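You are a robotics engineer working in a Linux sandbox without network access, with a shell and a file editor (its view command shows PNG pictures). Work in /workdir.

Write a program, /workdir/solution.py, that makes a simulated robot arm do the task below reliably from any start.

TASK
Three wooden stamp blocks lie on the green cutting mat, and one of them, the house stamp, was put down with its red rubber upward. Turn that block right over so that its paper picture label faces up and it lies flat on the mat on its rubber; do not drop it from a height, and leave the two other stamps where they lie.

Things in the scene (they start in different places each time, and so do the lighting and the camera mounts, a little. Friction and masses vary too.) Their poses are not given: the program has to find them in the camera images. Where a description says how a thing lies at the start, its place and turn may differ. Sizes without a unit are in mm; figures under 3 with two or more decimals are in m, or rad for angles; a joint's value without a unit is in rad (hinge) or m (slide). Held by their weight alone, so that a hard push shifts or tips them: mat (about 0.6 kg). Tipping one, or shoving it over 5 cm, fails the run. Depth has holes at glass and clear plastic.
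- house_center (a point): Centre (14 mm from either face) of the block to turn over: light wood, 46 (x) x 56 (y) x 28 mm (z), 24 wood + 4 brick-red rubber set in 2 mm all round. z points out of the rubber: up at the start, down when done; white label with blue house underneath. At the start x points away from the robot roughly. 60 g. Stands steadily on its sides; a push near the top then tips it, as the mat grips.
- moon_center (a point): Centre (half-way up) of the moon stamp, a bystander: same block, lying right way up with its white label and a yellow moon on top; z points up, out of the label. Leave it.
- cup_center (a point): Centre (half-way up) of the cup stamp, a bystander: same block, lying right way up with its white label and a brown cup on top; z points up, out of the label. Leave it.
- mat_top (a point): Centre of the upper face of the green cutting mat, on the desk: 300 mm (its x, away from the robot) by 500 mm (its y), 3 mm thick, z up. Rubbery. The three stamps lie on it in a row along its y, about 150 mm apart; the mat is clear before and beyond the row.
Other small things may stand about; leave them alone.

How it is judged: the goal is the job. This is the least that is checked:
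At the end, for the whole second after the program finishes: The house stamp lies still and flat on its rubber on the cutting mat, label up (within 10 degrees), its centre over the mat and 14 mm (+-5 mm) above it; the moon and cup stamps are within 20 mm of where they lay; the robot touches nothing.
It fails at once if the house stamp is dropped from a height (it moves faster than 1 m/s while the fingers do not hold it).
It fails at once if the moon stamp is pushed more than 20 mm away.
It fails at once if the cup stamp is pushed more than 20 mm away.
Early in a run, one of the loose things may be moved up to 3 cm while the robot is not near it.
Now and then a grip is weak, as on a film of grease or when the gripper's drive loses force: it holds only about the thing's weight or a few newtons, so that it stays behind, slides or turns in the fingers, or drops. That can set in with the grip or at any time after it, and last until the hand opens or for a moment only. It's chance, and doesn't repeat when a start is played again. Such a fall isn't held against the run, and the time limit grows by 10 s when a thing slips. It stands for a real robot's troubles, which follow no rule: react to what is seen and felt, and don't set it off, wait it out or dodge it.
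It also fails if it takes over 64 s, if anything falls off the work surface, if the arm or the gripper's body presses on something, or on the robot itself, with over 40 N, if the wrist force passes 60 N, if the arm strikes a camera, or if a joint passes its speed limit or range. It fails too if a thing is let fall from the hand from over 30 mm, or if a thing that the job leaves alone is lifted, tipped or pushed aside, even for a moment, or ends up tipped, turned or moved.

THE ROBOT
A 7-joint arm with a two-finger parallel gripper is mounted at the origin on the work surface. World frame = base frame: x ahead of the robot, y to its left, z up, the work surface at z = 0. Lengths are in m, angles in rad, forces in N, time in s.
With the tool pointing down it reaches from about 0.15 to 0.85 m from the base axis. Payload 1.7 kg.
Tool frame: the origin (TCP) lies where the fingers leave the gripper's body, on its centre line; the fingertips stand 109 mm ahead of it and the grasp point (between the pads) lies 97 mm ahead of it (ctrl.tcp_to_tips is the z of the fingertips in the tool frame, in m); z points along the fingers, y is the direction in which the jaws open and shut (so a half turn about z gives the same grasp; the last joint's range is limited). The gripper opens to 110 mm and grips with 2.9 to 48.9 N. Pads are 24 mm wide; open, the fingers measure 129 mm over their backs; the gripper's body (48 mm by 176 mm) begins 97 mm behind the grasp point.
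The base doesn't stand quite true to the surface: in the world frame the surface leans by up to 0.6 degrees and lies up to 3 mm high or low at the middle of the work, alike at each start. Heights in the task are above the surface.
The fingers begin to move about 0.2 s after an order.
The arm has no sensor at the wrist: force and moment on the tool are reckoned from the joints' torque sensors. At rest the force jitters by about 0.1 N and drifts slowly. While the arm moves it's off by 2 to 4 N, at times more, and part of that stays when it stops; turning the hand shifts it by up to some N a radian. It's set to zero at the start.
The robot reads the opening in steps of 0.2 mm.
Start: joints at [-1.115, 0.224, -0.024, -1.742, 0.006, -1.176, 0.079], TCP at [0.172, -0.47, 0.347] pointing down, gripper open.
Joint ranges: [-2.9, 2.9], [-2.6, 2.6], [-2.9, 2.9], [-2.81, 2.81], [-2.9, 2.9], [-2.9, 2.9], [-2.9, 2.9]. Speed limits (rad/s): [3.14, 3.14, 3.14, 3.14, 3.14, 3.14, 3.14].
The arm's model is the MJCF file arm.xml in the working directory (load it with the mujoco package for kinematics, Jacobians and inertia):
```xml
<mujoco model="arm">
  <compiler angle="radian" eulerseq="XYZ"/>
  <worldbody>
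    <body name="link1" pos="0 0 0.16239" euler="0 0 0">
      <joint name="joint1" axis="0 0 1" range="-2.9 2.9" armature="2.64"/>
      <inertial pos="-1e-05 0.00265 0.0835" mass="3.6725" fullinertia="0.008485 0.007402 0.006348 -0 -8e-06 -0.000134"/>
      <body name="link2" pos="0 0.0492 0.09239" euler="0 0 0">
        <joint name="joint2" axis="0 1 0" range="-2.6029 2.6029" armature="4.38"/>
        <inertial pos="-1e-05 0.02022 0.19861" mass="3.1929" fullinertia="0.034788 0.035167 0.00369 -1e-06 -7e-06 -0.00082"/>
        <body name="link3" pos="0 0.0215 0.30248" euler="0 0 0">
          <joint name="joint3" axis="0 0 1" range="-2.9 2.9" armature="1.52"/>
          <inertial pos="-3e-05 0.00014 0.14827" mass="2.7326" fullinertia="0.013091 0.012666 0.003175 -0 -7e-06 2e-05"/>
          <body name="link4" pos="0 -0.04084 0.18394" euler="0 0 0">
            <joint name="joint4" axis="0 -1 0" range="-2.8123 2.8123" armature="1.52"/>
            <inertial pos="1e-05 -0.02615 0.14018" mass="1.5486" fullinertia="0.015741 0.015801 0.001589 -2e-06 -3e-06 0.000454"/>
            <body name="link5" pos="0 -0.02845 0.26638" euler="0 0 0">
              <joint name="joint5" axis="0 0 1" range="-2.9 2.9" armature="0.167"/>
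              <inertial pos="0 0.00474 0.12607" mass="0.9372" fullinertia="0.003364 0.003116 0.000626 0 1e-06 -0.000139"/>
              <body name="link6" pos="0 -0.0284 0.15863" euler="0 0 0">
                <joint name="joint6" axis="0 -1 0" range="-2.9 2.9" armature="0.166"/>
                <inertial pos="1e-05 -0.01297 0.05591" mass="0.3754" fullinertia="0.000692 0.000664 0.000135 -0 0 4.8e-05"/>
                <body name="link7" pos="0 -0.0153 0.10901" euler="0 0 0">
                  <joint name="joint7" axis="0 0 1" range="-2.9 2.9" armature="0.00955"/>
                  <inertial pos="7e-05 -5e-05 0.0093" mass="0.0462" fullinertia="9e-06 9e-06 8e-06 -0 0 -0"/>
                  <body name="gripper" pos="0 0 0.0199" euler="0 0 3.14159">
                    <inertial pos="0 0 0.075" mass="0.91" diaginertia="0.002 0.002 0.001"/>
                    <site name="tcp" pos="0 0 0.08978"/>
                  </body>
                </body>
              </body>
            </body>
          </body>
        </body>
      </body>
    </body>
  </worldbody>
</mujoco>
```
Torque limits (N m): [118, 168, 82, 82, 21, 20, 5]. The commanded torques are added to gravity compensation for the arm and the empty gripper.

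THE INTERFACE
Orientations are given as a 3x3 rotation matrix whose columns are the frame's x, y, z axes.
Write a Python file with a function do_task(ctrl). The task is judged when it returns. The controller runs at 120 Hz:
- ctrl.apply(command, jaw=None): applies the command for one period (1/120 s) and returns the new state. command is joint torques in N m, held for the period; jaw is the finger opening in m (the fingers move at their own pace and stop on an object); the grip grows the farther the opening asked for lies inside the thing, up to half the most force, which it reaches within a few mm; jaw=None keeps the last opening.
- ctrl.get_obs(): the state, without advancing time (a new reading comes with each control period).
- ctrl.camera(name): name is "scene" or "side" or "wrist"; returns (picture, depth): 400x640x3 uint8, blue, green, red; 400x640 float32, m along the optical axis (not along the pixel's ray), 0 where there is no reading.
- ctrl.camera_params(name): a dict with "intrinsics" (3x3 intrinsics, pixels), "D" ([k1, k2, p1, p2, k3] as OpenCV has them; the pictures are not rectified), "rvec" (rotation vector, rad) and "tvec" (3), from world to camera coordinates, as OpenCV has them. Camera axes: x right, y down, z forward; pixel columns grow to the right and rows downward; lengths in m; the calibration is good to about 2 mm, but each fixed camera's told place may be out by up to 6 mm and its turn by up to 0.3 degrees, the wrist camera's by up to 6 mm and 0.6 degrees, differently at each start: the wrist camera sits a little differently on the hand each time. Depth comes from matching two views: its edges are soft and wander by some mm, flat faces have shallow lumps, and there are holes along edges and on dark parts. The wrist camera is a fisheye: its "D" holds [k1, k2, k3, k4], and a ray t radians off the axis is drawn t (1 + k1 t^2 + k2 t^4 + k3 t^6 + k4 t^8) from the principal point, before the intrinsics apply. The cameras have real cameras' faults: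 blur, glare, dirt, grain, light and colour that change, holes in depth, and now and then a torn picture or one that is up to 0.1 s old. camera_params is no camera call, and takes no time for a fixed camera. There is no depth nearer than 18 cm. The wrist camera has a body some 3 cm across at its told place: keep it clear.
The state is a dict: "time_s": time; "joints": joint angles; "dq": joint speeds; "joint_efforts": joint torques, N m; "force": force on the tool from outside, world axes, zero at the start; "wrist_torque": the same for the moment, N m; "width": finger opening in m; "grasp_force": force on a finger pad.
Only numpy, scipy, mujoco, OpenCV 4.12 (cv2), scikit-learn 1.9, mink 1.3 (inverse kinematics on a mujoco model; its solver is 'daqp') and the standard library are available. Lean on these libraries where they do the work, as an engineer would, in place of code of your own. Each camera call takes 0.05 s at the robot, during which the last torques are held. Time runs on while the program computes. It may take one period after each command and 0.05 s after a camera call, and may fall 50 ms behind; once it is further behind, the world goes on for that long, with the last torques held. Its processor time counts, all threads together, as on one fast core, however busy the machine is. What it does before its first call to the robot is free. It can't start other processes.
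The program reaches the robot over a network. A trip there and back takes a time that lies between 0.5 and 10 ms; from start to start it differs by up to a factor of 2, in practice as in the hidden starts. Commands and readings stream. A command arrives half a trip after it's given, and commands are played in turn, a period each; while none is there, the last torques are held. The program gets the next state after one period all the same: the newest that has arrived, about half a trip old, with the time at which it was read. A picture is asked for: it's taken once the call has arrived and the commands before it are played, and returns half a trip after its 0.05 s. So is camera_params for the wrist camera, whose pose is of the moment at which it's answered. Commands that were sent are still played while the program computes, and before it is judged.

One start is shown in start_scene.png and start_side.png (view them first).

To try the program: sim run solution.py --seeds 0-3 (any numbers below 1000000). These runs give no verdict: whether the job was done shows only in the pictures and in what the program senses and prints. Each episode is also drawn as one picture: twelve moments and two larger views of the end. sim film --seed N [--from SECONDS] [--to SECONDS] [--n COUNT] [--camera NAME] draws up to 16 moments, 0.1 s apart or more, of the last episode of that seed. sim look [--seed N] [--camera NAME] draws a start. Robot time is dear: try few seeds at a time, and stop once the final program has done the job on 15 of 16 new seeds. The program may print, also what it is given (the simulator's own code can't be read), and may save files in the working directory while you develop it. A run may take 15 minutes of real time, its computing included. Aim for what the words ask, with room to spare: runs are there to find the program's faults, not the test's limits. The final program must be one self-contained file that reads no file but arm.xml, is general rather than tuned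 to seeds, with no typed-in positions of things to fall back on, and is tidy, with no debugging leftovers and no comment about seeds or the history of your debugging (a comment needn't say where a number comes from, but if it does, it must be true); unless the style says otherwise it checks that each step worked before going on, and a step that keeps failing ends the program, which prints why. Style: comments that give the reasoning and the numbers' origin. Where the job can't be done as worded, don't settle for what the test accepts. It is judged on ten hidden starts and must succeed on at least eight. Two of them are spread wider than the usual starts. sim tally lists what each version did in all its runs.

View /workdir/start_scene.png

View /workdir/start_side.png

```bash
cd /workdir; ls -la; cat arm.xml; sim --help; nproc
```

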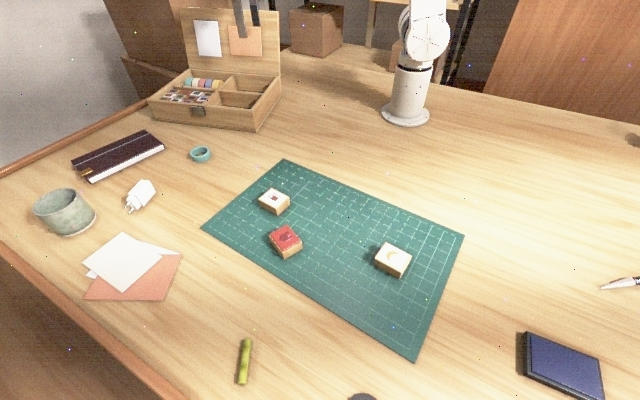

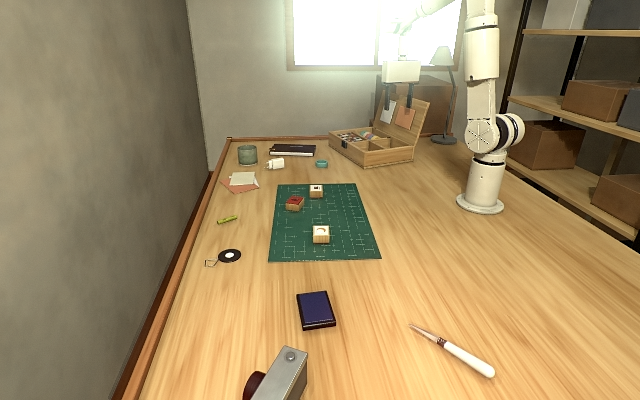

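```text
total 772
drwxr-xr-x  3 agent agent   4096 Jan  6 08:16 .
drwxr-xr-x 23 root  root    4096 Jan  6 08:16 ..
-rw-r--r--  1 agent agent   2395 Jan  1  1970 arm.xml
drwxr-xr-x  2 agent agent   4096 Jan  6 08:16 pics
-rw-r--r--  1 agent agent 411272 Jan  1  1970 start_scene.png
-rw-r--r--  1 agent agent 357978 Jan  1  1970 start_side.png
<mujoco model="arm">
  <compiler angle="radian" eulerseq="XYZ"/>
  <worldbody>
    <body name="link1" pos="0 0 0.16239" euler="0 0 0">
      <joint name="joint1" axis="0 0 1" range="-2.9 2.9" armature="2.64"/>
      <inertial pos="-1e-05 0.00265 0.0835" mass="3.6725" fullinertia="0.008485 0.007402 0.006348 -0 -8e-06 -0.000134"/>
      <body name="link2" pos="0 0.0492 0.09239" euler="0 0 0">
        <joint name="joint2" axis="0 1 0" range="-2.6029 2.6029" armature="4.38"/>
        <inertial pos="-1e-05 0.02022 0.19861" mass="3.1929" fullinertia="0.034788 0.035167 0.00369 -1e-06 -7e-06 -0.00082"/>
        <body name="link3" pos="0 0.0215 0.30248" euler="0 0 0">
          <joint name="joint3" axis="0 0 1" range="-2.9 2.9" armature="1.52"/>
          <inertial pos="-3e-05 0.00014 0.14827" mass="2.7326" fullinertia="0.013091 0.012666 0.003175 -0 -7e-06 2e-05"/>
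          <body name="link4" pos="0 -0.04084 0.18394" euler="0 0 0">
            <joint name="joint4" axis="0 -1 0" range="-2.8123 2.8123" armature="1.52"/>
            <inertial pos="1e-05 -0.02615 0.14018" mass="1.5486" fullinertia="0.015741 0.015801 0.001589 -2e-06 -3e-06 0.000454"/>
            <body name="link5" pos="0 -0.02845 0.26638" euler="0 0 0">
              <joint name="joint5" axis="0 0 1" range="-2.9 2.9" armature="0.167"/>
              <inertial pos="0 0.00474 0.12607" mass="0.9372" fullinertia="0.003364 0.003116 0.000626 0 1e-06 -0.000139"/>
              <body name="link6" pos="0 -0.0284 0.15863" euler="0 0 0">
                <joint name="joint6" axis="0 -1 0" range="-2.9 2.9" armature="0.166"/>
                <inertial pos="1e-05 -0.01297 0.05591" mass="0.3754" fullinertia="0.000692 0.000664 0.000135 -0 0 4.8e-05"/>
                <body name="link7" pos="0 -0.0153 0.10901" euler="0 0 0">
                  <joint name="joint7" axis="0 0 1" range="-2.9 2.9" armature="0.00955"/>
                  <inertial pos="7e-05 -5e-05 0.0093" mass="0.0462" fullinertia="9e-06 9e-06 8e-06 -0 0 -0"/>
                  <body name="gripper" pos="0 0 0.0199" euler="0 0 3.14159">
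                    <inertial pos="0 0 0.075" mass="0.91" diaginertia="0.002 0.002 0.001"/>
                    <site name="tcp" pos="0 0 0.08978"/>
                  </body>
                </body>
              </body>
            </body>
          </body>
        </body>
      </body>
    </body>
  </worldbody>
</mujoco>usage: sim [-h] {run,look,film,tally} ...

positional arguments:
  {run,look,film,tally}

options:
  -h, --help            show this help message and exit
4
```

```bash
cd /workdir; sim run --help; sim look --help; sim film --help; sim tally; for s in 1 2 3 4 5 6; do sim look --seed $s --camera scene; done; sim look --seed 1 --camera wrist; ls pics
```

```text
usage: sim run [-h] [--seeds SEEDS] [--film] program

positional arguments:
  program

options:
  -h, --help     show this help message and exit
  --seeds SEEDS
  --film
usage: sim look [-h] [--seed SEED] [--camera CAMERA]

options:
  -h, --help       show this help message and exit
  --seed SEED
  --camera CAMERA
usage: sim film [-h] [--seed SEED] [--from START] [--to STOP] [--n N]
                [--camera CAMERA]

options:
  -h, --help       show this help message and exit
  --seed SEED
  --from START
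  --to STOP
  --n N
  --camera CAMERA
no runs yet
picture: /workdir/pics/look_1.png
picture: /workdir/pics/look_2.png
picture: /workdir/pics/look_3.png
picture: /workdir/pics/look_4.png
picture: /workdir/pics/look_5.png
picture: /workdir/pics/look_6.png
picture: /workdir/pics/look_7.png
look_1.png
look_2.png
look_3.png
look_4.png
look_5.png
look_6.png
look_7.png
```

```bash
cd /workdir; python -c "
import cv2,numpy as np
I=[cv2.imread(f'pics/look_{i}.png') for i in range(1,8)]
print([i.shape for i in I])
cv2.imwrite('m.png',np.vstack([np.hstack(I[0:2]),np.hstack(I[2:4]),np.hstack(I[4:6])]))"
```

View /workdir/m.png

View /workdir/pics/look_7.png

```text
[(400, 640, 3), (400, 640, 3), (400, 640, 3), (400, 640, 3), (400, 640, 3), (400, 640, 3), (400, 640, 3)]
```

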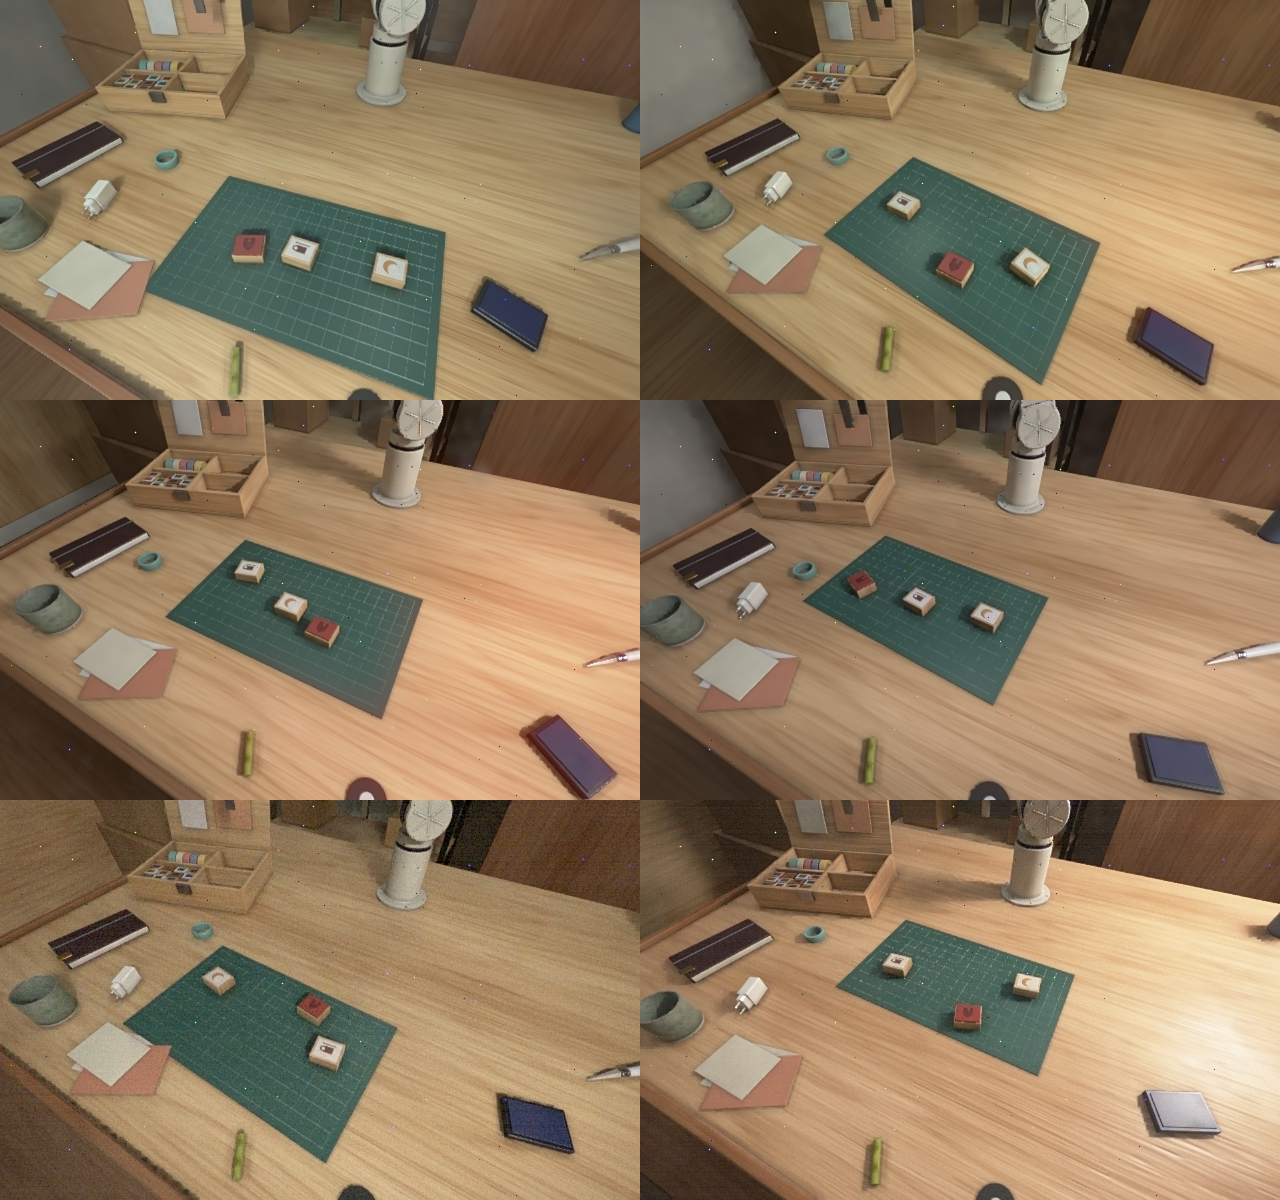

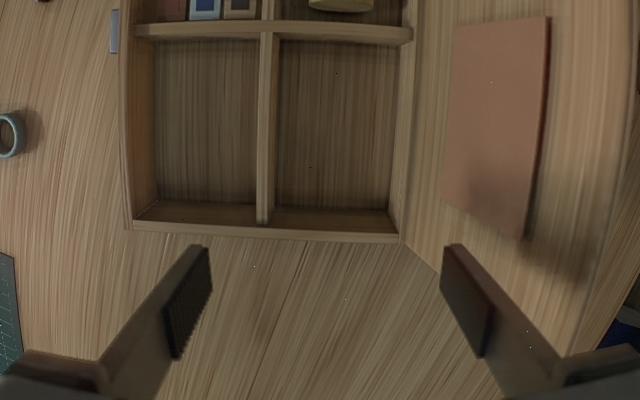

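```bash
mkdir -p /workdir/dev && cd /workdir && cat > dev/probe.py <<'EOF'
import numpy as np, mujoco, mink, cv2, pickle, time
from scipy.spatial.transform import Rotation as Rot
from scipy.interpolate import CubicSpline
DT=1/120
m=mujoco.MjModel.from_xml_path('arm.xml'); d=mujoco.MjData(m)
cfg=mink.Configuration(m)
ft=mink.FrameTask('tcp','site',position_cost=1.0,orientation_cost=0.3,lm_damping=0.01)
pt=mink.PostureTask(m,cost=np.array([0,0,1,0,0.3,0,0])*0.01+1e-4); pt.set_target(np.zeros(7))
lim=[mink.ConfigurationLimit(m)]
def fk(q):
    d.qpos[:]=q; mujoco.mj_kinematics(m,d); R=d.site_xmat[0].reshape(3,3).copy(); return d.site_xpos[0]+0.097*R[:,2],R
def ik(p,R,q,n=6):
    cfg.update(q); ft.set_target(mink.SE3.from_rotation_and_translation(mink.SO3.from_matrix(R),p-0.097*R[:,2]))
    for i in range(n): cfg.integrate_inplace(mink.solve_ik(cfg,[ft,pt],1.0,'daqp',1e-6,limits=lim),1.0)
    return cfg.q.copy()
def do_task(ctrl):
    log=[];shots=[]
    S=dict(o=ctrl.get_obs(),I=np.zeros(7)); S['q']=np.array(S['o']['joints'])
    M=np.zeros((7,7))
    def step(q,v,a,jaw=None):
        o=S['o'];qq=np.array(o['joints']);dq=np.array(o['dq'])
        d.qpos[:]=qq;mujoco.mj_forward(m,d);mujoco.mj_fullM(m,d,M) if False else None
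        MM=np.zeros((7,7))
        for i in range(7):
            e=np.zeros(7);e[i]=1;r=np.zeros(7);mujoco.mj_mulM(m,d,r,e);MM[:,i]=r
        w=np.array([20,20,20,20,22,22,28.])
        e=q-qq
        S['I']+=MM@(w**3*0.15*e)*DT; S['I']=np.clip(S['I'],-np.array([8,8,6,6,2,2,1]),[8,8,6,6,2,2,1])
        tau=MM@(a+w*w*e+1.6*w*(v-dq))+S['I']
        S['o']=o2=ctrl.apply(tau,jaw); S['q']=q
        log.append(np.r_[o['time_s'],q,qq,dq,tau,o['force'],o['width'],o['grasp_force'],v,o['joint_efforts']])
    def hold(T,jaw=None):
        for i in range(int(T/DT)): step(S['q'],np.zeros(7),np.zeros(7),jaw)
    def move(p,R,T,stop=None,lin=False):
        p0,R0=fk(S['q']);rv=Rot.from_matrix(R@R0.T).as_rotvec();Q=[S['q']]
        s=np.linspace(0,1,13)
        for u in s[1:]: Q.append(ik(p0+(p-p0)*u,Rot.from_rotvec(rv*u).as_matrix()@R0,Q[-1],4))
        c=CubicSpline(s,Q);n=int(T/DT)
        for i in range(1,n+1):
            t=i/n;u=10*t**3-15*t**4+6*t**5;du=30*t*t*(1-t)**2/T;dd=60*t*(1-t)*(1-2*t)/T/T
            if lin:u,du,dd=t,1/T,0
            step(c(u),c(u,1)*du,c(u,2)*du*du+c(u,1)*dd)
            if stop and stop(i*DT):return
    def shot(n):
        im,dp=ctrl.camera(n);P=ctrl.camera_params(n);shots.append(dict(n=n,im=im,dp=dp,P=P,q=np.array(ctrl.get_obs()['joints']),t=ctrl.get_obs()['time_s']))
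        return shots[-1]
    print(S['o'],ctrl.tcp_to_tips, fk(S['q']))
    for n in('scene','side','wrist'):
        s=shot(n);print(n,s['P'])
        R=cv2.Rodrigues(np.array(s['P']['rvec'],float))[0];c=-R.T@np.ravel(s['P']['tvec']);print('pos',c)
    g,Rt=fk(S['q']);print('cam in grasp frame',Rt.T@(c-g),Rt.T@R.T)
    s=shots[0];P=s['P'];R=cv2.Rodrigues(np.array(P['rvec'],float))[0]
    hsv=cv2.cvtColor(cv2.medianBlur(s['im'],5),cv2.COLOR_BGR2HSV);v,u=np.nonzero((hsv[...,0]>55)&(hsv[...,0]<100)&(hsv[...,1]>60)&(s['dp']>0))
    xy=cv2.undistortPoints(np.c_[u,v].astype(float)[:,None],np.array(P['intrinsics']),np.array(P['D']))[:,0]
    W=(np.c_[xy,np.ones(len(xy))]*s['dp'][v,u][:,None]-np.ravel(P['tvec']))@R
    mc=np.median(W,0);print('mat',mc)
    def Rd(yaw,tilt=0): return Rot.from_euler('z',yaw).as_matrix()@np.diag([-1.,1,-1])@Rot.from_euler('y',tilt).as_matrix()
    y0=np.arctan2(-Rt[1,0],-Rt[0,0]);print('yaw0',y0)
    move(np.r_[0.42,-0.2,0.27],Rd(y0),1.5)
    for yaw,z in((y0,0.25),(y0,0.14),(y0+1.57,0.14),(y0+3.14,0.14)):
        move(np.r_[mc[:2],z],Rd(yaw),1.6);hold(0.3);shot('wrist');hold(.1)
    shot('scene');hold(.1);shot('side');hold(.1)
    move(np.r_[mc[:2],.14],Rd(y0+1.57),1.5);move(np.r_[mc[:2],.14],Rd(y0),1.5)
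    for tl in(0.78,-0.78):
        move(np.r_[mc[:2],.10],Rd(y0,tl),2.);hold(.3);shot('wrist');hold(.1);shot('side');hold(.1);shot('scene');print(S['q'])
    move(np.r_[mc[:2],.10],Rd(y0),1.5);hold(1.2,0.0);shot('wrist')
    t0=S['o']['time_s'];x=time.process_time()
    while time.process_time()-x<0.6:pass
    hold(.3)
    p=np.r_[mc[0]-0.115,mc[1],0.1];move(p,Rd(y0),1);p[2]=0.04;move(p,Rd(y0),1);hold(.3)
    f0=S['o']['force'][2];p[2]=0.0
    move(p,Rd(y0),2,stop=lambda t:S['o']['force'][2]-f0>9,lin=True);print('touch',fk(S['o']['joints'])[0]);hold(.1)
    p[2]=.1;move(p,Rd(y0),1)
    pickle.dump((np.array(log),shots),open('dev/probe.pkl','wb'))
EOF
sim run dev/probe.py --seeds 1
```

```text
seed 1: ran (28.03 s, 0.44 s of it while the program computed)
  peaks (forces smoothed over 0.04 s; joint_speed as a share of its limit): {'wrist_N': 9.08, 'joint_speed': 0.63}
  printed:
    {'time_s': 0.0, 'joints': array([-1.11530548,  0.22428398, -0.02385657, -1.74298139,  0.00580308,
           -1.1757509 ,  0.07919845]), 'dq': array([-0.00235626, -0.00012577,  0.00295248,  0.00227887,  0.00163867,
            0.00214518,  0.0012004 ]), 'joint_efforts': array([  0.10077953, -18.67150611,  -0.65763342,  10.42601312,
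            -0.42654326,   0.02622634,   0.03871643]), 'force': array([0., 0., 0.]), 'wrist_torque': array([ 0.00230115, -0.00526493,  0.00155768]), 'grasp_force': 0.0, 'width': 0.110292} 0.1087 (array([ 0.17171816, -0.46926053,  0.24959582]), array([[ 3.43644344e-01, -9.39099724e-01, -5.21952106e-04],
           [-9.39098891e-01, -3.43644735e-01,  1.25244865e-03],
           [-1.35554028e-03,  5.97677495e-05, -9.99999079e-01]]))
    scene {'intrinsics': array([[290.55555556,   0.        , 319.77777778],
           [  0.        , 290.55555556, 199.77777778],
           [  0.        ,   0.        ,   1.        ]]), 'D': array([0., 0., 0., 0., 0.]), 'rvec': array([ 1.43695025,  2.21051766, -0.8188222 ]), 'tvec': array([ 0.19759695, -0.35430676,  0.94399628])}
    pos [0.88786977 0.17818745 0.48543106]
    side {'intrinsics': array([[359.5       ,   0.        , 327.53888889],
           [  0.        , 359.11111111, 200.        ],
           [  0.        ,   0.        ,   1.        ]]), 'D': array([-5.457e-02,  6.415e-02,  2.800e-04, -1.000e-05, -2.073e-02]), 'rvec': array([ 0.22577528,  2.59960856, -1.62165993]), 'tvec': array([ 0.5337252 , -0.01220043,  1.25477922])}
    pos [0.69854841 1.0325869  0.55251853]
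    wrist {'intrinsics': array([[419.3,   0. , 319.5],
           [  0. , 419. , 199.5],
           [  0. ,   0. ,   1. ]]), 'D': array([-0.012,  0.   ,  0.   ,  0.   ]), 'rvec': array([-0.53629039,  3.01698283,  0.41588286]), 'tvec': array([0.00544699, 0.44543927, 0.55791207])}
    pos [ 0.20559771 -0.54223617  0.41643874]
    cam in grasp frame [ 0.07994769 -0.00672861 -0.16695185] [[ 1.23341770e-03 -9.63004157e-01 -2.69483713e-01]
     [ 9.99998359e-01  8.30130065e-04  1.61047569e-03]
     [-1.32718825e-03 -2.69485257e-01  9.63003601e-01]]
    mat [ 0.69407549  0.0858119  -0.0016821 ]
    yaw0 1.9215914966168928
    [ 0.5187666   0.8172428  -0.05466827 -1.50843107 -0.83859617 -1.11672221
      2.20060954]
    [-0.1361857   0.97281274  0.04343188 -1.02691051  0.64792335 -1.55165722
      0.96286315]
    touch [0.57906822 0.08589041 0.01257743]
seed 1 drawn, picture: /workdir/pics/film_1_1.png
1 run
```

```bash
cd /workdir && cat > dev/an.py <<'EOF'
import pickle,numpy as np,cv2
L,S=pickle.load(open('dev/probe.pkl','rb'))
print([(i,s['n']) for i,s in enumerate(S)])
def dv(s):
    x=cv2.applyColorMap(np.clip((s['dp']-.15)/.35*255,0,255).astype(np.uint8),cv2.COLORMAP_TURBO);x[s['dp']==0]=0;return x
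cv2.imwrite('m.png',np.vstack([np.hstack([S[i]['im'],dv(S[i])]) for i in (3,4,5,6)]))
cv2.imwrite('m2.png',np.vstack([np.hstack([S[i]['im'],S[j]['im']]) for i,j in ((9,12),(10,13),(11,14),(15,7))]))
np.set_printoptions(precision=2,suppress=True,linewidth=200)
for r in L[::40]: print(round(r[0],2),(r[1:8]-r[8:15])*1e3,r[22:29],r[29:32],r[32:34]*[1e3,1])
print(L[-330:-110:6][:,[0,29,30,31]])
EOF
python dev/an.py; python -c "import matplotlib"
```

View /workdir/m.png

View /workdir/m2.png

View /workdir/pics/film_1_1.png

```text
[(0, 'scene'), (1, 'side'), (2, 'wrist'), (3, 'wrist'), (4, 'wrist'), (5, 'wrist'), (6, 'wrist'), (7, 'scene'), (8, 'side'), (9, 'wrist'), (10, 'side'), (11, 'scene'), (12, 'wrist'), (13, 'side'), (14, 'scene'), (15, 'wrist')]
0.0 [ 0. -0.  0. -0. -0.  0.  0.] [ 0.37 -0.38  0.03 -0.29 -0.   -0.03  0.  ] [0. 0. 0.] [110.29   0.  ]
0.49 [ 0.99 -0.75  1.06 -1.5  -4.05  2.7   8.98] [11.54 -6.13  0.72 -2.41 -0.19  0.35  0.17] [-0.87  0.31  0.18] [110.29   0.  ]
0.82 [ 0.85 -0.26 -0.37 -0.45 -1.1  -1.51  6.77] [ 5.76  1.12  1.31  0.   -0.34 -0.15  0.24] [-0.86  1.6  -1.13] [110.29   0.  ]
1.16 [ 0.52  2.01 -0.39  3.4   0.26 -3.77 -0.78] [-2.56  6.37 -0.13  2.07 -0.51 -0.35  0.18] [ 0.7   0.41 -0.27] [110.29   0.  ]
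1.49 [-0.46  0.85 -0.4   1.17  0.34 -0.35 -6.64] [-2.59  0.93 -0.84  0.44 -0.51 -0.35  0.08] [-0.18 -0.01  2.03] [110.29   0.  ]
1.82 [-0.37  0.2  -0.31  0.3   0.39  0.09 -1.24] [ 6.3   5.2   0.62  2.35 -0.22 -0.24  0.11] [-1.59 -0.56  1.31] [110.29   0.  ]
2.16 [ 0.51  0.11 -0.3   0.19  0.39 -0.46  4.78] [ 5.91  9.02  0.48  3.94 -0.19 -0.31  0.18] [-1.99 -0.43 -1.36] [110.29   0.  ]
2.49 [ 0.57  0.17 -0.38  0.25  0.36 -0.44  0.78] [ 1.48  4.56 -0.61  3.21 -0.28 -0.48  0.16] [-1.1   1.41 -0.74] [110.29   0.  ]
2.82 [-0.23  0.13 -0.45  0.25  0.35  0.01 -3.08] [-1.4  -2.41 -1.76 -0.52 -0.37 -0.46  0.11] [-0.06  1.69 -0.84] [110.29   0.  ]
3.16 [-0.36 -0.06 -0.43 -0.21  0.36  0.53 -3.05] [ 0.33 -1.44 -1.73 -0.49 -0.29 -0.35  0.07] [-0.48  1.36  0.18] [110.29   0.  ]
3.49 [-0.29 -0.16 -0.41 -0.36  0.37  0.52 -2.71] [ 1.45  2.76 -1.83  1.4  -0.23 -0.3   0.05] [-1.01  1.09  0.53] [110.29   0.  ]
3.88 [-0.27 -0.25  0.01 -2.19  0.38  3.05 -2.71] [ 0.91  3.63 -1.4  -2.5  -0.14  0.32  0.01] [-0.82  1.86  0.63] [110.29   0.  ]
4.21 [-0.28 -0.14 -0.01 -1.43  0.38  2.75 -2.72] [ 0.24  4.55 -1.56 -2.   -0.12  0.44 -0.02] [0.1  1.74 0.27] [110.29   0.  ]
4.54 [-0.28 -0.04 -0.02 -0.39  0.38  0.72 -2.72] [-0.26  3.48 -1.76 -1.38 -0.13  0.36 -0.05] [-0.44  0.72 -0.61] [110.29   0.  ]
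4.88 [-0.28 -0.03  0.1  -0.05  0.39  0.06 -2.73] [-0.48  1.45 -1.72 -0.61 -0.1   0.31 -0.08] [0.8  1.06 2.25] [110.29   0.  ]
5.21 [-0.27 -0.    0.1   0.03  0.39 -0.16  0.02] [-0.6   2.45 -1.61 -1.13 -0.07  0.31 -0.07] [0.7  1.22 2.72] [110.29   0.  ]
5.54 [-0.27 -0.01  0.1   0.06  0.4  -0.14  0.08] [-1.12  2.74 -1.73 -1.4   0.    0.33 -0.07] [0.72 1.41 2.93] [110.29   0.  ]
5.92 [-0.27 -0.02  0.1   0.07  0.39 -0.14 -2.36] [-1.48  2.94 -1.4  -1.59  0.02  0.29 -0.15] [0.11 1.93 2.78] [110.29   0.  ]
6.26 [ -0.21  -0.02   0.11   0.06   0.38  -0.14 -11.2 ] [-1.53  2.71 -1.47 -1.19  0.06  0.3  -0.33] [-0.5   3.21  1.94] [110.29   0.  ]
6.59 [-0.16 -0.03  0.13  0.06  0.37 -0.14 -6.48] [-1.65  2.57 -1.3  -1.1   0.1   0.28 -0.36] [3.42 4.85 0.85] [110.29   0.  ]
6.92 [-0.02 -0.04  0.16  0.05  0.36 -0.13  5.84] [-1.6   2.65 -1.28 -1.1   0.13  0.26 -0.21] [3.27 7.63 0.75] [110.29   0.  ]
7.26 [-0.02 -0.03  0.17  0.05  0.35 -0.14 11.36] [-1.68  2.62 -1.17 -1.05  0.17  0.25 -0.06] [2.12 6.68 1.26] [110.29   0.  ]
7.59 [-0.   -0.04  0.16  0.05  0.35 -0.14 10.41] [-1.24  2.84 -0.82 -1.15  0.25  0.23  0.04] [1.94 6.67 1.35] [110.29   0.  ]
7.98 [ 0.   -0.04  0.17  0.05  0.34 -0.14 -7.5 ] [-1.7   2.2  -0.74 -0.95  0.27  0.23 -0.15] [2.15 6.67 1.4 ] [110.29   0.  ]
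8.31 [ -0.01  -0.04   0.18   0.05   0.34  -0.13 -14.99] [-1.2   1.82 -0.3  -0.95  0.31  0.22 -0.33] [0.31 7.42 1.87] [110.29   0.  ]
8.64 [-0.02 -0.04  0.21  0.04  0.32 -0.14 -6.78] [-1.29  2.07 -0.18 -1.05  0.34  0.2  -0.36] [-3.01  8.97  1.5 ] [110.29   0.  ]
8.98 [-0.04 -0.05  0.23  0.04  0.3  -0.13  5.79] [-1.74  2.17 -0.38 -0.83  0.36  0.18 -0.21] [-5.17  9.11  0.95] [110.29   0.  ]
9.31 [-0.04 -0.04  0.23  0.04  0.3  -0.14 11.4 ] [-1.31  1.49  0.   -0.77  0.42  0.18 -0.06] [-4.68  7.81  1.47] [110.29   0.  ]
9.64 [-0.04 -0.05  0.24  0.03 -0.37 -0.14 10.46] [-1.49  2.15  0.19 -0.87  0.35  0.17  0.04] [-4.5   7.58  1.67] [110.29   0.  ]
10.13 [-0.05 -0.04  0.23  0.04 -0.37 -0.14  4.11] [-1.34  1.7   0.32 -0.85  0.34  0.17  0.08] [-4.65  7.47  1.64] [110.29   0.  ]
10.47 [-0.05 -0.04  0.23  0.04 -0.37 -0.14  8.58] [-1.9   1.76  0.38 -0.81  0.29  0.15  0.25] [-3.43  8.15  2.12] [110.29   0.  ]
10.8 [-0.04 -0.04  0.22  0.04 -0.35 -0.13 11.96] [-1.27  1.15  0.66 -0.68  0.28  0.13  0.4 ] [-0.98  8.04  1.52] [110.29   0.  ]
11.13 [-0.02 -0.04  0.18  0.05 -0.33 -0.13 -0.28] [-1.41  1.04  0.65 -0.72  0.25  0.11  0.3 ] [ 1.18  8.41 -0.98] [110.29   0.  ]
11.47 [  0.    -0.04   0.17   0.05  -0.32  -0.14 -12.29] [-1.42  1.63  0.85 -0.74  0.21  0.1   0.09] [2.64 5.85 0.88] [110.29   0.  ]
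11.8 [ 0.01 -0.04  0.17  0.05 -0.32 -0.14 -4.31] [-1.31  1.33  0.99 -0.66  0.19  0.09  0.14] [2.54 5.67 0.65] [110.29   0.  ]
12.13 [ 0.02 -0.03  0.16  0.05 -0.31 -0.14 12.03] [-1.05  0.66  1.08 -0.39  0.17  0.09  0.35] [3.05 4.39 1.1 ] [110.29   0.  ]
12.47 [ 0.03 -0.03  0.13  0.06 -0.29 -0.14  6.98] [-1.27  0.95  1.19 -0.48  0.14  0.06  0.38] [1.72 3.39 3.17] [110.29   0.  ]
12.8 [ 0.05 -0.02  0.1   0.07 -0.28 -0.14 -7.62] [-1.4   0.92  1.08 -0.48  0.1   0.06  0.19] [-0.71  2.26  1.83] [110.29   0.  ]
13.13 [  0.05  -0.02   0.1    0.07  -0.27  -0.14 -11.96] [-1.31  0.75  1.21 -0.18  0.06  0.05  0.05] [0.44 1.07 1.72] [110.29   0.  ]
13.47 [ 1.63 -1.22 -1.42 -1.46 -3.85  2.57  1.75] [ 4.43 -3.22 -0.38 -2.23 -0.58  0.44  0.11] [1.04 0.99 2.47] [110.29   0.  ]
13.8 [ 0.79 -0.34 -1.77 -0.48 -1.34  0.87  4.37] [ 3.54 -0.44 -1.62 -2.16 -0.74  0.36  0.17] [1.84 1.96 0.72] [110.29   0.  ]
14.13 [ 0.37  1.2  -0.6   0.22 -1.12 -0.    3.28] [ 2.16  5.17 -1.72 -1.31 -0.61  0.21  0.2 ] [0.23 3.24 2.22] [110.29   0.  ]
14.47 [ 0.08  0.41 -0.03  0.32 -0.18 -5.47 -1.07] [ 0.61  2.89 -1.67 -0.9  -0.4  -0.43  0.16] [-1.41  4.2   1.73] [110.29   0.  ]
14.8 [-0.11  0.1   0.07  0.2   0.7  -1.32 -4.03] [ 0.63  1.   -1.74 -1.08 -0.29 -0.33  0.1 ] [-0.47  5.11  2.59] [110.29   0.  ]
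15.13 [-0.14 -0.05  0.12  0.06  0.75 -0.14 -3.23] [ 1.74  2.23 -1.66 -1.26 -0.35 -0.34  0.07] [-0.95  5.09  3.14] [110.29   0.  ]
15.47 [-0.18 -0.08  0.12  0.1   0.73 -0.02 -3.21] [ 1.31  2.83 -1.5  -1.31 -0.31 -0.36  0.03] [-0.84  5.02  2.87] [110.29   0.  ]
15.95 [-1.4  -1.45  0.28  0.41  4.75  2.32 -7.4 ] [-4.28 -6.99 -1.88  0.12  0.64  0.23 -0.09] [-0.95  5.19  2.36] [110.29   0.  ]
16.28 [-1.65 -0.99  3.22  1.81  4.07  2.44 -9.07] [-6.45 -4.95  1.25  2.55  1.01  0.42 -0.22] [-1.35  4.88  2.26] [110.29   0.  ]
16.62 [-0.72 -0.26  1.06  0.85  2.45 -1.85 -8.95] [-6.3   3.26  1.64  2.92  1.02 -0.79 -0.32] [-0.9   2.88  2.36] [110.29   0.  ]
16.95 [-0.37  1.54  0.13  0.99  0.56 -3.58  2.35] [-0.83  8.36  1.71  1.2   0.41 -0.61 -0.22] [-0.63  0.27 -0.64] [110.29   0.  ]
17.28 [ 0.17  0.62 -0.13  0.15 -1.25 -1.17  7.89] [ 1.61 -0.26  1.75  0.3   0.29 -0.26 -0.11] [ 0.55  0.12 -1.86] [110.29   0.  ]
17.62 [ 0.36  0.1  -0.03 -0.17 -1.33  0.31  4.13] [ 0.75 -0.97  1.71  0.43  0.3  -0.21 -0.07] [ 1.15  0.38 -3.84] [110.29   0.  ]
17.95 [ 0.33 -0.06 -0.01 -0.18 -1.11  0.47  2.69] [-1.23  2.94  1.51  1.36  0.31 -0.33 -0.05] [ 1.07  1.   -3.75] [110.29   0.  ]
18.39 [ 0.33 -0.12 -0.01 -0.17 -1.11  0.47  2.69] [-0.89  2.78  1.69  1.31  0.21 -0.27 -0.02] [ 1.03  0.94 -3.79] [110.29   0.  ]
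18.77 [ 1.64 -2.01 -2.34 -3.31 -4.79  5.67  9.54] [ 4.96 -9.13 -1.28 -2.7  -0.66  0.58  0.1 ] [ 1.48 -0.09 -4.59] [110.29   0.  ]
19.11 [ 0.74 -0.55 -1.76 -1.07 -1.56  1.76  4.55] [ 4.32 -2.66 -1.53 -2.15 -0.7   0.49  0.15] [ 1.61 -2.02 -2.57] [110.29   0.  ]
19.44 [ 0.25 -0.1  -0.43 -0.19 -0.59  0.31  2.76] [-0.07  0.43 -2.   -0.93 -0.5   0.24  0.17] [ 2.13 -0.65 -1.12] [110.29   0.  ]
19.77 [-0.02  0.1  -0.06  0.09  0.79 -0.48 -3.72] [-1.34 -1.87 -1.73 -0.36 -0.17  0.24  0.09] [ 0.22 -0.25 -0.48] [110.29   0.  ]
20.11 [-0.2   0.09  0.08  0.23  1.1  -0.45 -4.73] [ 2.04 -2.92 -1.47 -1.25 -0.33  0.3   0.04] [ 0.25 -0.69 -0.58] [110.29   0.  ]
20.44 [-0.2   0.09  0.08  0.22  1.1  -0.45 -4.73] [ 1.24 -3.04 -1.4  -1.22 -0.21  0.26 -0.01] [ 0.25 -0.68 -0.6 ] [74.41  0.  ]
20.78 [-0.2   0.09  0.09  0.23  1.1  -0.45 -4.74] [ 0.74 -2.8  -1.43 -0.88 -0.12  0.21 -0.07] [ 0.22 -0.73 -0.54] [20.75  0.  ]
21.11 [-0.2   0.09  0.08  0.23  1.1  -0.45 -1.23] [ 1.27 -2.56 -1.18 -0.91  0.    0.17 -0.07] [ 0.36 -0.95 -0.51] [0.47 0.  ]
21.88 [-0.19  0.09  0.09  0.23  1.1  -0.45  0.88] [ 0.71 -2.13 -1.21 -0.72  0.13  0.13 -0.06] [ 0.51 -0.84 -0.42] [0.47 0.  ]
22.22 [ 0.26 -0.26  0.08 -0.78  1.1   1.67  6.27] [ 2.69 -9.2  -0.96 -4.69  0.31  0.41  0.04] [ 2.79 -0.25 -0.27] [0.47 0.  ]
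22.55 [ 0.05 -0.09  0.1  -0.4   1.11  0.41  4.42] [ 1.28  0.84 -0.82  0.86  0.37  0.34  0.09] [1.33 1.07 0.75] [0.47 0.  ]
22.88 [-0.05  0.04  0.1   0.29  0.14 -0.29 -0.18] [ 1.31 -1.55 -0.88 -0.57  0.36  0.34  0.07] [2.55 2.01 1.  ] [0.47 0.  ]
23.22 [-0.05  1.74  0.11  0.58  0.13 -0.06 -0.32] [ 1.84  5.02 -0.34 -1.92  0.45  0.46  0.07] [2.5  1.83 2.3 ] [0.47 0.  ]
23.55 [-0.03  0.51  0.08  0.06  0.15  0.07 -0.34] [ 1.8   1.16 -0.55 -0.99  0.41  0.3   0.07] [1.28 2.34 1.34] [0.47 0.  ]
23.88 [-0.03  0.18  0.08  0.08 -0.48 -0.15 -0.35] [ 1.83  2.35 -0.34 -1.14  0.37  0.32  0.06] [2.02 1.39 1.23] [0.47 0.  ]
24.22 [-0.04  0.18  0.07 -0.   -0.52  0.06 -0.34] [ 1.4   9.14 -0.25 -2.32  0.36  0.58  0.06] [2.02 1.52 1.13] [0.47 0.  ]
24.55 [-0.03 -0.2   0.07  0.06 -0.5  -0.12 -0.35] [ 1.48  2.74 -0.3  -1.12  0.28  0.35  0.05] [1.64 1.73 0.69] [0.47 0.  ]
24.88 [-0.03 -0.07  0.07 -0.   -0.5  -0.08 -0.35] [ 1.64  2.99 -0.06 -1.32  0.22  0.36  0.05] [1.56 1.33 1.5 ] [0.47 0.  ]
25.22 [-0.03 -0.03  0.06 -0.   -0.49  0.04 -0.35] [ 1.1   3.49 -0.19 -1.44  0.18  0.34  0.05] [1.9  2.21 1.93] [0.47 0.  ]
25.55 [-0.03  0.02  0.06 -0.01 -0.49 -0.06 -0.36] [ 1.19  3.35 -0.34 -1.33  0.12  0.34  0.04] [1.88 1.96 0.97] [0.47 0.  ]
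25.88 [-0.03 -1.82  0.05  2.03 -0.5  -6.61 -0.35] [ 1.36 -8.57 -0.47  2.61  0.02 -0.62  0.04] [ 1.24  2.65 -1.43] [0.47 0.  ]
26.22 [-0.04 -0.54  0.08  1.13 -0.52 -2.39 -0.33] [ 1.27 -1.33 -0.33  1.46 -0.01 -0.34  0.03] [ 0.96  2.39 -2.43] [0.47 0.  ]
26.55 [-0.04 -0.15  0.11  0.28 -0.54 -0.28 -0.32] [ 1.21  0.37 -0.27  0.6  -0.06 -0.19  0.03] [ 1.08 -0.17 -2.21] [0.47 0.  ]
[[23.93  2.05  1.38  1.13]
 [23.98  1.97  1.55  1.22]
 [24.03  2.06  1.44  1.17]
 [24.08  2.01  1.42  1.11]
 [24.13  1.96  1.4   1.17]
 [24.18  1.98  1.44  1.2 ]
 [24.23  1.9   1.44  2.  ]
 [24.28  1.9   1.43  1.48]
 [24.33  1.59  1.35  1.31]
 [24.38  1.43  1.94  1.  ]
 [24.43  0.94  1.76  1.03]
 [24.48  1.37  1.85  0.88]
 [24.53  1.37  1.9   0.98]
 [24.58  1.77  1.93  0.72]
 [24.63  1.84  1.75  0.78]
 [24.68  1.72  2.09  1.08]
 [24.73  1.41  1.95  1.16]
 [24.78  1.33  2.21  1.09]
 [24.83  1.27  1.78  1.12]
 [24.88  1.56  1.33  1.5 ]
 [24.93  1.83  1.65  1.14]
 [24.98  1.7   1.49  1.13]
 [25.03  1.96  1.48  1.12]
 [25.08  2.1   1.84  1.18]
 [25.13  2.14  1.92  1.33]
 [25.18  2.02  1.88  1.84]
 [25.23  1.77  2.15  1.87]
 [25.28  2.07  2.36  1.87]
 [25.33  2.    2.33  1.75]
 [25.38  1.66  2.23  1.39]
 [25.43  1.71  2.1   1.85]
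 [25.48  1.75  2.29  1.49]
 [25.53  1.9   2.11  1.27]
 [25.58 -0.14  3.05 13.84]
 [25.63  0.29  2.67 10.53]
 [25.68  0.31  2.72 10.47]
 [25.73  0.94  2.37  6.42]]
Traceback (most recent call last):
  File "<string>", line 1, in <module>
    import matplotlib
ModuleNotFoundError: No module named 'matplotlib'
```

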